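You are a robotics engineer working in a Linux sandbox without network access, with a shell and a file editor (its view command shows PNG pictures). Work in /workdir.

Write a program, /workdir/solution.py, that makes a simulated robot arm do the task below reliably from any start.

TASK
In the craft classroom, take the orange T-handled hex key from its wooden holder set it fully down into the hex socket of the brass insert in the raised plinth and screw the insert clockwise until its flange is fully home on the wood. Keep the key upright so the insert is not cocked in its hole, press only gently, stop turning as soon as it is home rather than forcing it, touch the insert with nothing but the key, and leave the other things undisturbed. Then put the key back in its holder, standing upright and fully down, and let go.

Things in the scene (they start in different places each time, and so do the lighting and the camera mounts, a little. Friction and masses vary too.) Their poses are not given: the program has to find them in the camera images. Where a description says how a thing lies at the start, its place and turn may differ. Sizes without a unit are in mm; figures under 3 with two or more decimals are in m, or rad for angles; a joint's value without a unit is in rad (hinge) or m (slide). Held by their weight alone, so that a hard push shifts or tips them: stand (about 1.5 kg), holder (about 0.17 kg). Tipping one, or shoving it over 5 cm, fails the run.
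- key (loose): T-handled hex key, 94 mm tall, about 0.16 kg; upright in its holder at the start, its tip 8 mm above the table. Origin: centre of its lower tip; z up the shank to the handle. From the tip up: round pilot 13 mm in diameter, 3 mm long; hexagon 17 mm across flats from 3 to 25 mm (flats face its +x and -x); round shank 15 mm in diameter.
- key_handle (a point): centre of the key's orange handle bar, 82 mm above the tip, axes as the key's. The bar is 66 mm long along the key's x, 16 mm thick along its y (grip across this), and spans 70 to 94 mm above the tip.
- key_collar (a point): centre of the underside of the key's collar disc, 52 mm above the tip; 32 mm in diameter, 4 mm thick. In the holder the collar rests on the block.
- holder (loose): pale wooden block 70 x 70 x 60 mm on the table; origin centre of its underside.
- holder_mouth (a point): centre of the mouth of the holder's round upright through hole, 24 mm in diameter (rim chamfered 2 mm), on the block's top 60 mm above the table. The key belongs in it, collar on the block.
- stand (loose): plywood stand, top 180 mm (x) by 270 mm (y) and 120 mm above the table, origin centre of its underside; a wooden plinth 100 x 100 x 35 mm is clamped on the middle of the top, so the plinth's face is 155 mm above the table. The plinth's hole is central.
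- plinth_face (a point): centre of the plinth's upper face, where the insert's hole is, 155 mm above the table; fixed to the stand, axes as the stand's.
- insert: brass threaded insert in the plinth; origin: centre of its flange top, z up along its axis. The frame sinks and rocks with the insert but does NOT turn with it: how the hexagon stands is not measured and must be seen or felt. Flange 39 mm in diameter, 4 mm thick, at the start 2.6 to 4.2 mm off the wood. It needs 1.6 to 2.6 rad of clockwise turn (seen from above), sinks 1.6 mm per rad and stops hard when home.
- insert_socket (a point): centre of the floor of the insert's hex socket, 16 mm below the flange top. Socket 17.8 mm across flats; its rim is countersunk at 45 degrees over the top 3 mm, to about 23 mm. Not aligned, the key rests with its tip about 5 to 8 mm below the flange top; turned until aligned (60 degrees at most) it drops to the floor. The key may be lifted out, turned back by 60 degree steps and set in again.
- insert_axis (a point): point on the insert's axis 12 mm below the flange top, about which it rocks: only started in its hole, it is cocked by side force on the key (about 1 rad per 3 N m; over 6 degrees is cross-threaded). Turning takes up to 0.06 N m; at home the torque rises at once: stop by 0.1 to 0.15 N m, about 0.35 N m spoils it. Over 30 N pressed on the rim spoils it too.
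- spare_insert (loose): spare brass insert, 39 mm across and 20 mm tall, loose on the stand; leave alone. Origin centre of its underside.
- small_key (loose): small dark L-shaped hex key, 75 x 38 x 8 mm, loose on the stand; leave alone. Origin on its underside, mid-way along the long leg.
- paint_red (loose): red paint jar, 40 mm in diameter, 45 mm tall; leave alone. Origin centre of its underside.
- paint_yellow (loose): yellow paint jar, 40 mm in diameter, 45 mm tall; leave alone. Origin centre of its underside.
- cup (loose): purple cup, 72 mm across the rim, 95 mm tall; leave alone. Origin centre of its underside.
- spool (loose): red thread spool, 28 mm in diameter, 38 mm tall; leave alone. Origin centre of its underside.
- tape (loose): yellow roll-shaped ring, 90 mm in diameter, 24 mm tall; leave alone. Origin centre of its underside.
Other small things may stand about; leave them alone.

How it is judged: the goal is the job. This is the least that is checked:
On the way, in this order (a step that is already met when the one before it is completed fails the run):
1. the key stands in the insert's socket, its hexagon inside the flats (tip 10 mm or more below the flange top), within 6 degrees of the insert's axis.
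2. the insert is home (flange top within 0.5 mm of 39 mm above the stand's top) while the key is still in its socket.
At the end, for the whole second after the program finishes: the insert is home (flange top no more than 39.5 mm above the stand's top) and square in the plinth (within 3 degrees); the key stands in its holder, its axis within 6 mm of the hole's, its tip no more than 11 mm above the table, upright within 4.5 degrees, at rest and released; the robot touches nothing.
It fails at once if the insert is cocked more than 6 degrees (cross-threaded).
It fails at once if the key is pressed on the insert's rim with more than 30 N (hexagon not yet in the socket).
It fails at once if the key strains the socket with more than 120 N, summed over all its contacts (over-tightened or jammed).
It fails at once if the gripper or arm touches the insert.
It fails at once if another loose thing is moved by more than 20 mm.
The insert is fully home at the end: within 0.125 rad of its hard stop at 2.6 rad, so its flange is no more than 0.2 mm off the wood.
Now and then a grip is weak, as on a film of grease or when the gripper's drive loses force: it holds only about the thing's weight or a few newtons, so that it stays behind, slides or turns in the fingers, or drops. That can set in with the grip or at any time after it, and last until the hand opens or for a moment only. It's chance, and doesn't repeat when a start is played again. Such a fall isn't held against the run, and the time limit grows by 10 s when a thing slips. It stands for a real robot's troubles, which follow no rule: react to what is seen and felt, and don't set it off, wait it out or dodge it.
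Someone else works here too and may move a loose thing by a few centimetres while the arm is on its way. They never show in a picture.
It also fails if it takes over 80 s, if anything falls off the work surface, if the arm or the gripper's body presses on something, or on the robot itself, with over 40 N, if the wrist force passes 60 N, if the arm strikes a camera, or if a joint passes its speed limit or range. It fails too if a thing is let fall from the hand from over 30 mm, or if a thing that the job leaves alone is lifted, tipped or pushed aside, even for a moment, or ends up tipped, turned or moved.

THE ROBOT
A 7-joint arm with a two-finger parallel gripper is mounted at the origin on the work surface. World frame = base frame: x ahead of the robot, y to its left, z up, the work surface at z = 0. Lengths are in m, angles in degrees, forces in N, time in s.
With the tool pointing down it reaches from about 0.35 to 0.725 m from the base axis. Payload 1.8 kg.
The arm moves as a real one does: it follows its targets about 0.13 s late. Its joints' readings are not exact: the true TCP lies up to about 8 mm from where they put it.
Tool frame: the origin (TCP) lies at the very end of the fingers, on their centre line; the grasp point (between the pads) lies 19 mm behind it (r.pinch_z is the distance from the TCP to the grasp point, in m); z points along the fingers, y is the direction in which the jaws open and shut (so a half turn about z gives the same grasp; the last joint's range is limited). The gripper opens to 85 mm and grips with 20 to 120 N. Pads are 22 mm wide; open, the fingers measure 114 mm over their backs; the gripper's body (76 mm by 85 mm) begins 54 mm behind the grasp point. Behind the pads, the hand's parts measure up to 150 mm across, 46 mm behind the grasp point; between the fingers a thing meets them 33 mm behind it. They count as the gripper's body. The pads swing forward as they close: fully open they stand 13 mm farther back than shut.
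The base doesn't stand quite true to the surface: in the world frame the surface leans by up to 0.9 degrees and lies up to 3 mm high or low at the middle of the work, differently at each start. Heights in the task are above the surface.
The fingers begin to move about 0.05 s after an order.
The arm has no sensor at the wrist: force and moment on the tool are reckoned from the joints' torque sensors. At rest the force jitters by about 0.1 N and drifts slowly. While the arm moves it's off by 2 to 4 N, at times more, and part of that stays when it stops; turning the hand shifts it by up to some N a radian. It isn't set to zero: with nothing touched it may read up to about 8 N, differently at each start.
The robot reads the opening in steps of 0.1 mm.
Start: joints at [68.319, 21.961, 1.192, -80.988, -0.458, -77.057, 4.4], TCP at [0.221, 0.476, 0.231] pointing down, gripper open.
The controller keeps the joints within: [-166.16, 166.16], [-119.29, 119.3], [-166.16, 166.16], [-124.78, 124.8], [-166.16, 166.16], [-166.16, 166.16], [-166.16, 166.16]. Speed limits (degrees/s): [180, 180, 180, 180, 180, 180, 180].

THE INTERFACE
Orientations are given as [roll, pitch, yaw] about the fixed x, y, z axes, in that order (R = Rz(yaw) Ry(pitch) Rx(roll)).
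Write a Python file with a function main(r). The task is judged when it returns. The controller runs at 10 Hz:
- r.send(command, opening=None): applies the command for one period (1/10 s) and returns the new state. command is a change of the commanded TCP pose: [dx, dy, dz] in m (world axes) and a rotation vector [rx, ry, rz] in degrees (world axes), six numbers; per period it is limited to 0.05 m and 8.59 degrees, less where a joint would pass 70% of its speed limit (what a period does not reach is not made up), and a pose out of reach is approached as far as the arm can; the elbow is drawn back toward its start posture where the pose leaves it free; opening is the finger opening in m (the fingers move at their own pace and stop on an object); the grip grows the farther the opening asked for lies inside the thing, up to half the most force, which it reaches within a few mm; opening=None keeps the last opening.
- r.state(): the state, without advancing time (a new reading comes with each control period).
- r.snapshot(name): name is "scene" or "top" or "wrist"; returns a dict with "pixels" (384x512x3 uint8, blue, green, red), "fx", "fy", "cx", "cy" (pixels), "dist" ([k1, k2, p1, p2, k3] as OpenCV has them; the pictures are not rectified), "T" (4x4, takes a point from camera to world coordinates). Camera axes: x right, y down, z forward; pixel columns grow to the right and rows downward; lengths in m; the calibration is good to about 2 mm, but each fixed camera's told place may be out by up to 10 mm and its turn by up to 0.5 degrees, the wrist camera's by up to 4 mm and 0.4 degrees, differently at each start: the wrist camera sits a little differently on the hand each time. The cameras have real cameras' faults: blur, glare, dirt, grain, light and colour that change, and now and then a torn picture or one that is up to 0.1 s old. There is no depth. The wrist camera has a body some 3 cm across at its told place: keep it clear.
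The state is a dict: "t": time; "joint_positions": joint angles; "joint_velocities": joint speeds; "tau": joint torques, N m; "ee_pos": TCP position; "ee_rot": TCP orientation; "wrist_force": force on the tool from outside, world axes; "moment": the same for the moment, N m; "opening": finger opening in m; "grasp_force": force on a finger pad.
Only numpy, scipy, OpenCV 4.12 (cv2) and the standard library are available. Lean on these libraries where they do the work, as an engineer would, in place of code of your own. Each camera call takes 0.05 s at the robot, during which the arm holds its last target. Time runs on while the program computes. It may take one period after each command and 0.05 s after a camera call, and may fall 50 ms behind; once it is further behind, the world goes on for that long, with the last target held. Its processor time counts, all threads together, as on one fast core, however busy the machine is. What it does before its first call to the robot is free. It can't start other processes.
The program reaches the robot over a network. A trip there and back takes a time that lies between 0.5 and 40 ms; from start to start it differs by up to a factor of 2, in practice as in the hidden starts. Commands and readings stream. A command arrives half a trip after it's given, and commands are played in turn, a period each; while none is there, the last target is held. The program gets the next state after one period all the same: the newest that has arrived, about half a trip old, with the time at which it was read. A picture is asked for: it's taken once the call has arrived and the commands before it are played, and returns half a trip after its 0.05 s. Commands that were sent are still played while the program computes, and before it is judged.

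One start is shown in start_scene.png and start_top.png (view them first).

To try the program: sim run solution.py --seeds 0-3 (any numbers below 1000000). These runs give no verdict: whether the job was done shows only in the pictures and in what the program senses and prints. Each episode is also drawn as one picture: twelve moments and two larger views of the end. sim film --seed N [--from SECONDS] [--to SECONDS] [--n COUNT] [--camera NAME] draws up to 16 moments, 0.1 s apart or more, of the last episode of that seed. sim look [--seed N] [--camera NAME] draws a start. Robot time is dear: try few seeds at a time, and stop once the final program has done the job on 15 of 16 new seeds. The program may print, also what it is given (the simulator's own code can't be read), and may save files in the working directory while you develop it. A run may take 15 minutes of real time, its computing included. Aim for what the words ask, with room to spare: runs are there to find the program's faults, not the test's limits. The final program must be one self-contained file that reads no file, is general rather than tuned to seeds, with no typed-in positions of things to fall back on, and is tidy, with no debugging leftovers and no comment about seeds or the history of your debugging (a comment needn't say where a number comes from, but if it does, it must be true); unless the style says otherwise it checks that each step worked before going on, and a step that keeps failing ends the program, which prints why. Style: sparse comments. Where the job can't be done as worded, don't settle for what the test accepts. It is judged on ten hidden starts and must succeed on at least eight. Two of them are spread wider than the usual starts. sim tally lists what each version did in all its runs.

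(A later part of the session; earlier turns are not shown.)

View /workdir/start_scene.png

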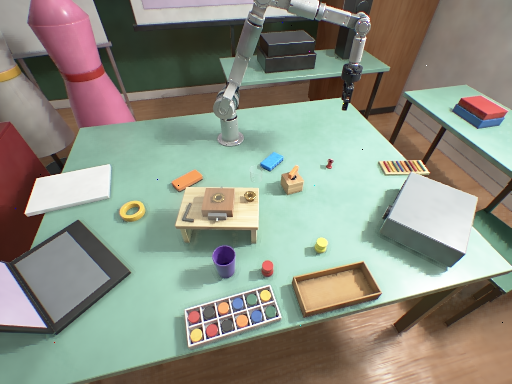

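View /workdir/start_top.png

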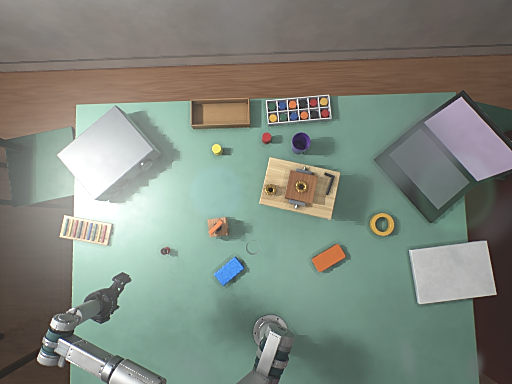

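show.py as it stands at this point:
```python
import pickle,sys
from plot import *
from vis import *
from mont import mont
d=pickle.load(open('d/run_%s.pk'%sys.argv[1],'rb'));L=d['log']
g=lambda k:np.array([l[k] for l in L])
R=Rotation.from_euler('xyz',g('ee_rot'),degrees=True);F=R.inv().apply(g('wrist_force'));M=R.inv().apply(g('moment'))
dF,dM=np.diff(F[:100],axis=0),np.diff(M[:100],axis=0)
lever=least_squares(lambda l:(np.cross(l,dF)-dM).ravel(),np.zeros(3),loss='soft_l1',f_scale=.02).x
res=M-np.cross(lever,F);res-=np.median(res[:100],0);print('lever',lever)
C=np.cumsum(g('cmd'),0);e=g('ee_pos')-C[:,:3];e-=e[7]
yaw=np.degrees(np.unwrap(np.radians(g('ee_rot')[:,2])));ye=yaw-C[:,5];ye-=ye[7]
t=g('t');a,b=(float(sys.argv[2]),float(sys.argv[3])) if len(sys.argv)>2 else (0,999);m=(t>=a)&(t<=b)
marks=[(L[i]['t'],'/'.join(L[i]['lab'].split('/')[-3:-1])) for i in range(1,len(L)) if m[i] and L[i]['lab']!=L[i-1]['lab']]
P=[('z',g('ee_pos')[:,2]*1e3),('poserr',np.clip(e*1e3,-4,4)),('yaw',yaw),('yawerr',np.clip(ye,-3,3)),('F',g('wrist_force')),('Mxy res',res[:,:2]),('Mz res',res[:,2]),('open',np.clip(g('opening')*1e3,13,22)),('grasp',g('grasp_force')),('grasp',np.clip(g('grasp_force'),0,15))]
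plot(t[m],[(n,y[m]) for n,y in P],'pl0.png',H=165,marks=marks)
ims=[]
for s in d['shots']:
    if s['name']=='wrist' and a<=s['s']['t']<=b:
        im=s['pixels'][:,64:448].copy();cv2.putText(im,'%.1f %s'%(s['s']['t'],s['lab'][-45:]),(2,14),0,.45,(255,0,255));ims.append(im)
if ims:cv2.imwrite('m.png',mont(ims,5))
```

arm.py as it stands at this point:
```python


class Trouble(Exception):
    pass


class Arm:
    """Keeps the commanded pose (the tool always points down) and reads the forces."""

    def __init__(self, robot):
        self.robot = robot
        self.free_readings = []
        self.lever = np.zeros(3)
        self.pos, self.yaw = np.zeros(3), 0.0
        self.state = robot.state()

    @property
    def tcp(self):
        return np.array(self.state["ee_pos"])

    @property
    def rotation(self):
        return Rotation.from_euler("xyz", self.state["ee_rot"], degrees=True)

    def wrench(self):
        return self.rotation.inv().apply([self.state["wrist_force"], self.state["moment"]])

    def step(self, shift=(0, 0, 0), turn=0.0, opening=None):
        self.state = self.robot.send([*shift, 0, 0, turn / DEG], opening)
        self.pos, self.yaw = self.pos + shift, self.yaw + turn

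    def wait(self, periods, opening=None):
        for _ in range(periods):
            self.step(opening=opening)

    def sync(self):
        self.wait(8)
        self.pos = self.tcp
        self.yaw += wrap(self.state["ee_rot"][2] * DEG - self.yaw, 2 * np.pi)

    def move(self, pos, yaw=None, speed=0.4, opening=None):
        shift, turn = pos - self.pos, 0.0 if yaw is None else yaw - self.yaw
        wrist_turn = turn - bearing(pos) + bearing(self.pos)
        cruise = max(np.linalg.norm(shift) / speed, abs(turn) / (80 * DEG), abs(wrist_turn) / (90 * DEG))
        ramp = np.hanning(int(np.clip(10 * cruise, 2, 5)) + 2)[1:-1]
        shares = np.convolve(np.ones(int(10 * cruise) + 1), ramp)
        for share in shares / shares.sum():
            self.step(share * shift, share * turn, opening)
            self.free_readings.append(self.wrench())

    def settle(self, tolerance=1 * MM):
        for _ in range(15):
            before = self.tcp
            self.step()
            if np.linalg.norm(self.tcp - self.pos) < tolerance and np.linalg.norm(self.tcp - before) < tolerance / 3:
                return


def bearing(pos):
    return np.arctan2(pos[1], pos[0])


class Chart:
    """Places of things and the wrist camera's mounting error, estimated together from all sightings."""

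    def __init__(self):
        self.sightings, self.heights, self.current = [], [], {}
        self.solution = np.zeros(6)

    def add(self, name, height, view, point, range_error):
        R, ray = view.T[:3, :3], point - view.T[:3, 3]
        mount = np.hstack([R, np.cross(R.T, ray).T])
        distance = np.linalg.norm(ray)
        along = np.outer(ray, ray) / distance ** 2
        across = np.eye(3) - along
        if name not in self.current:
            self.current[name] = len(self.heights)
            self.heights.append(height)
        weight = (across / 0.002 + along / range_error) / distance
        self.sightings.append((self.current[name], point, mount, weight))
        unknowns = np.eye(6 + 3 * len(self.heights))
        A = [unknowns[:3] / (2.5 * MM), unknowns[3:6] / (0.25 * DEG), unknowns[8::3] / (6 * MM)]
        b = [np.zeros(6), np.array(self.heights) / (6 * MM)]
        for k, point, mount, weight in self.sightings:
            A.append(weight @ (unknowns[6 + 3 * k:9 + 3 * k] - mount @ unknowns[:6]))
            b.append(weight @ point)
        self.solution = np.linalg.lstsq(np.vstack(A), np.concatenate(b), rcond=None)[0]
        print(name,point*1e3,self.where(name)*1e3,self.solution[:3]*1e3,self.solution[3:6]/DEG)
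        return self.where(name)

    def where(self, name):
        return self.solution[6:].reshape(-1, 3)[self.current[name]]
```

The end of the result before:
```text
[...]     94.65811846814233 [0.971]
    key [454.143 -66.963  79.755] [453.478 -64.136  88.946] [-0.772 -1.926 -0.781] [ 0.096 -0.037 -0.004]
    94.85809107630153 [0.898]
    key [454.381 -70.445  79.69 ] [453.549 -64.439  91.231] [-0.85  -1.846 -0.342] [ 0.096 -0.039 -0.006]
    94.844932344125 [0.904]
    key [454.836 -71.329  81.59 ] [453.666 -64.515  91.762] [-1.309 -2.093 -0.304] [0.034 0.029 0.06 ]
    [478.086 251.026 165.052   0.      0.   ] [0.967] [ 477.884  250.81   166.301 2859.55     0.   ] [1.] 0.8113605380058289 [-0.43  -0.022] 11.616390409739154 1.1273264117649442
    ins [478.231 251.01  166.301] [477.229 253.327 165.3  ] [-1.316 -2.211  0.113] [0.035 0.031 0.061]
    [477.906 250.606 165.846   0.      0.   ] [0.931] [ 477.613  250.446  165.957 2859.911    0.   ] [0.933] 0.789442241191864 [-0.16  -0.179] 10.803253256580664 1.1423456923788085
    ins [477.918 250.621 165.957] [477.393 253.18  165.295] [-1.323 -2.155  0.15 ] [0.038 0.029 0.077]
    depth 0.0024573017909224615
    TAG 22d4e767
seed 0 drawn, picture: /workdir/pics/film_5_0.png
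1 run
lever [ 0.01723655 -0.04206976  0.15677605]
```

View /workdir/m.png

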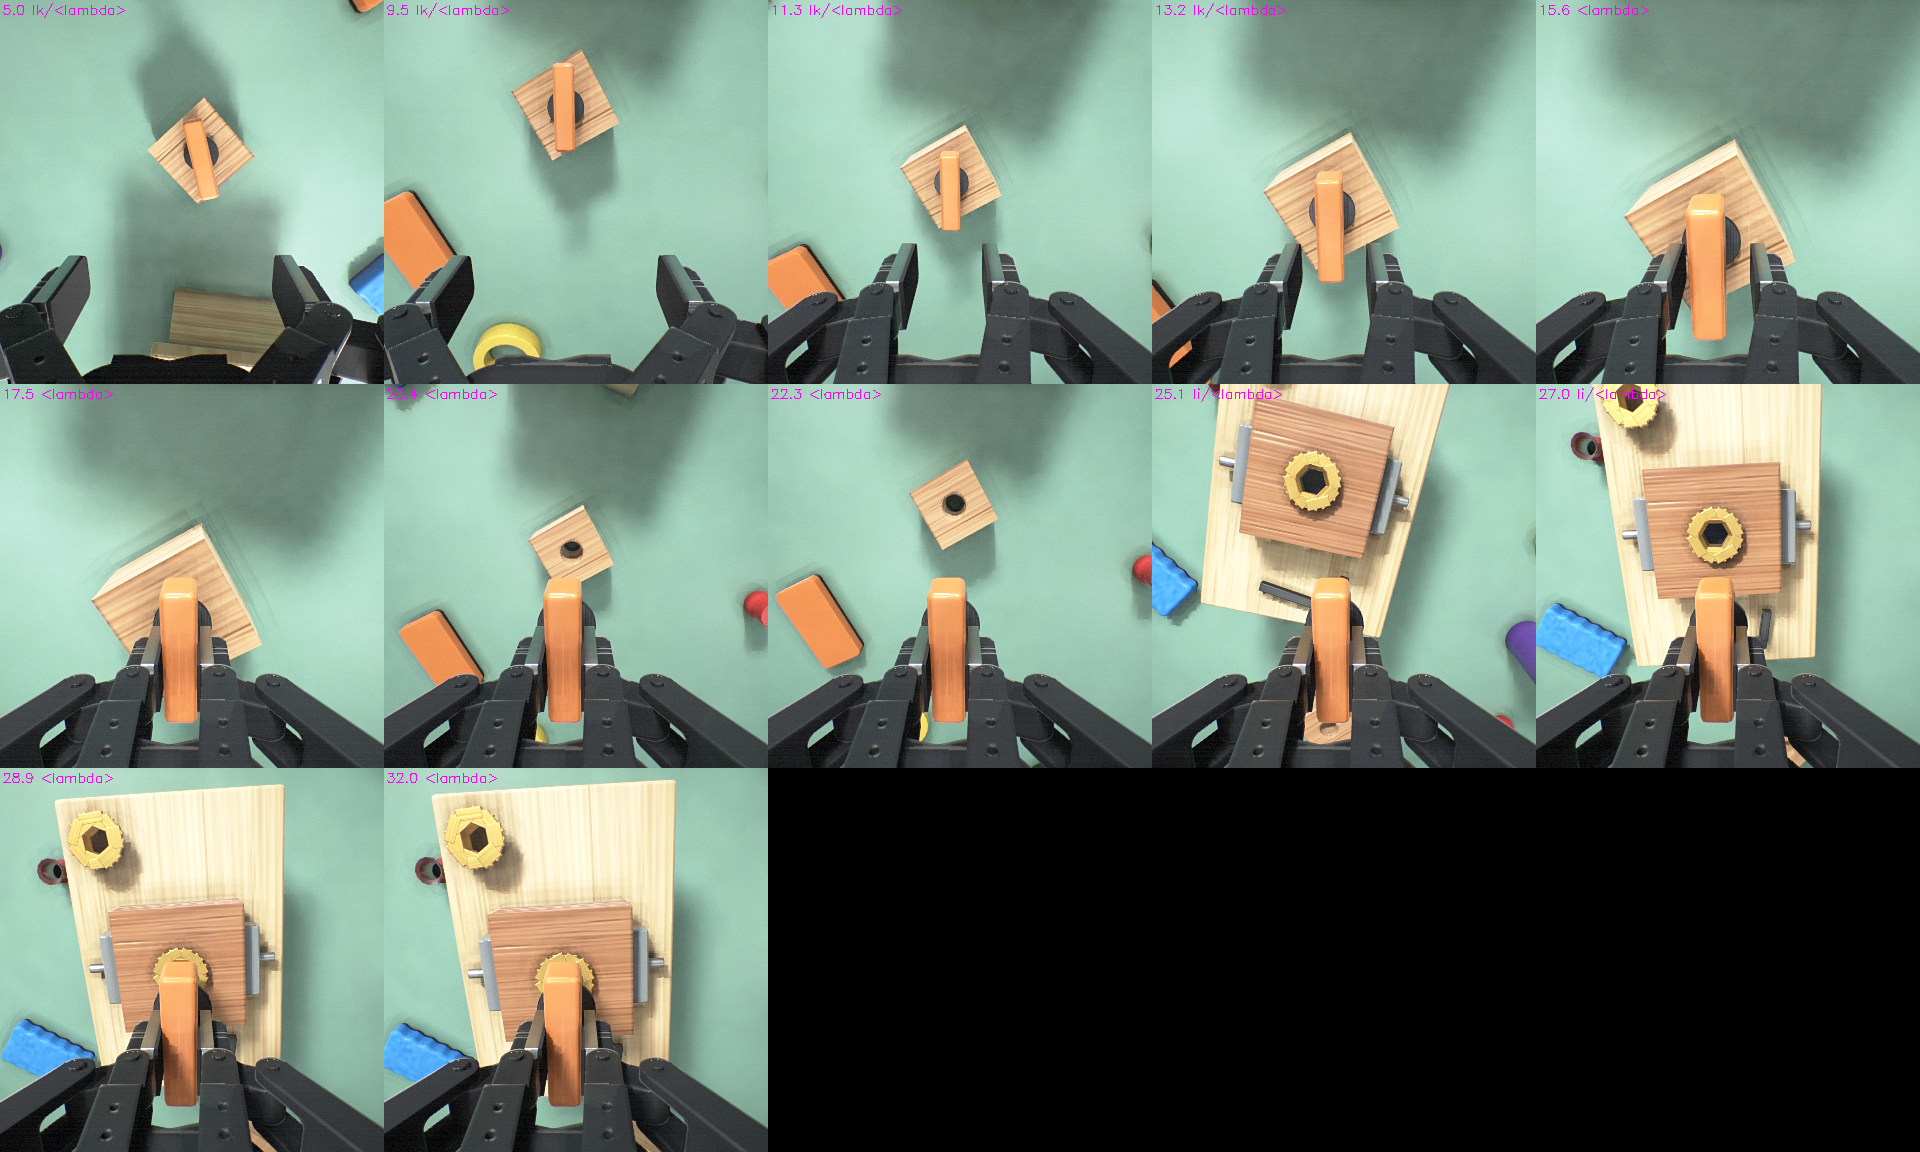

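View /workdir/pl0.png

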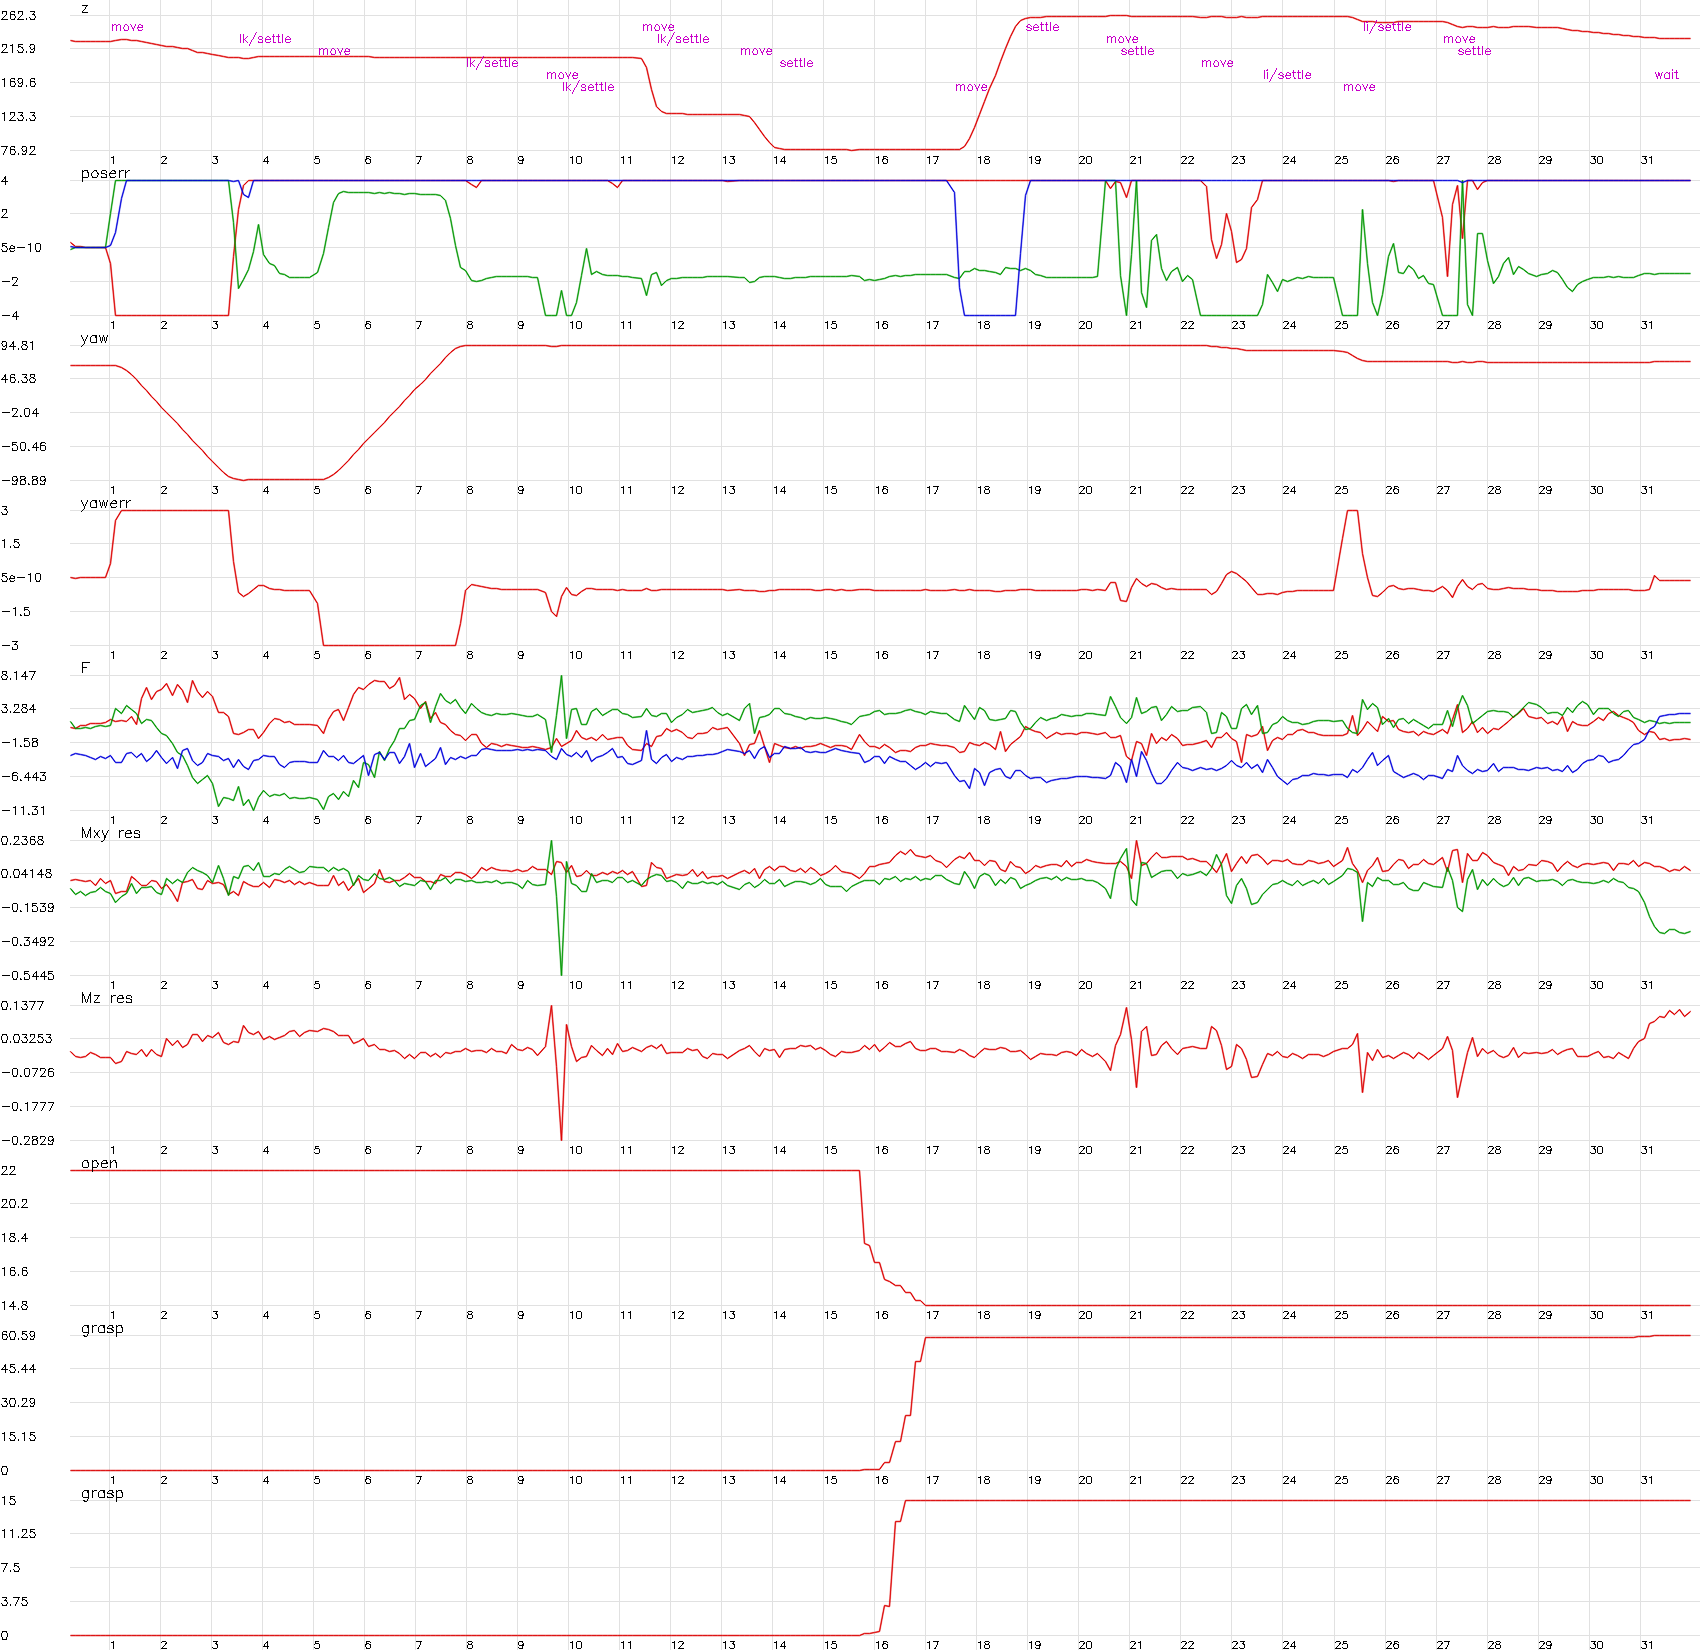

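```bash
cd /workdir; python3 - <<'E'
s=open('arm.py').read()
s=s.replace("        self.wait(8)\n","        self.step(UP * 0.5 * MM)\n        self.wait(10)\n")
s=s.replace("int(np.clip(10 * cruise, 2, 5)) + 2","7")
open('arm.py','w').write(s)
E
sed -i 's/e-=e\[7\]/e-=e[10]/;s/ye-=ye\[7\]/ye-=ye[10]/' show.py; cat vis.py arm.py exp.py wrapper.py > dev.py; sim run dev.py --seeds 0; python3 show.py 22d4e767
```

View /workdir/m.png

View /workdir/pl0.png

```text
seed 0: ran (50.51 s, 0.23 s of it while the program computed)
  peaks (forces smoothed over 0.04 s; joint_speed as a share of its limit): {'wrist_N': 8.13, 'joint_speed': 0.5}
  printed:
    94.59850921483736 [1.]
    key [453.114 -61.141  86.412] [453.009 -61.66   89.38 ] [ 0.     0.032 -0.103] [-0.001 -0.    -0.   ]
    94.87363711199978 [0.958]
    key [454.81  -65.016  89.896] [453.725 -63.507  89.934] [-0.791 -1.243 -0.395] [ 0.058 -0.035 -0.005]
    94.67764794536986 [0.891]
    key [454.815 -66.022  89.303] [453.731 -63.725  91.84 ] [-0.848 -1.156 -0.022] [ 0.057 -0.036 -0.009]
    94.74084191769296 [0.908]
    key [455.277 -68.939  85.295] [453.837 -63.838  93.209] [-1.314 -1.426  0.124] [-0.034  0.03   0.066]
    [478.118 251.146 165.834   0.      0.   ] [0.902] [ 477.897  250.821  166.225 2859.456    0.   ] [1.] 0.8111866116523743 [-0.405 -0.147] 7.477280938833813 1.1007399217614893
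    ins [478.155 251.143 166.225] [477.089 252.411 165.07 ] [-1.32  -1.536  0.507] [-0.033  0.031  0.066]
    [477.894 250.514 165.242   0.      0.   ] [0.917] [ 477.578  250.354  165.902 2860.801    0.   ] [0.96] 0.7947744727134705 [-0.214 -0.268] 9.417872114400204 1.1455361179345767
    ins [477.961 250.606 165.902] [477.211 252.244 165.076] [-1.351 -1.488  0.556] [-0.031  0.034  0.077]
    depth 0.014273689482357799
    lever [ 0.016 -0.041  0.161]
    turned 134.50000000000003
    [472.719 252.177 161.853   0.      0.   ] [0.983] [ 472.589  251.999  165.967 2855.482    0.   ] [0.913] 0.8065332174301147 [-0.432  0.818] 15.139661692844612 1.1109958028968494
    ins [472.869 251.72  165.967] [475.911 252.097 164.575] [-2.464 -1.196  0.729] [ 0.012  0.152 -0.103]
    TAG 22d4e767
seed 0 drawn, picture: /workdir/pics/film_6_0.png
1 run
lever [ 0.0173817  -0.04324238  0.16286702]
```

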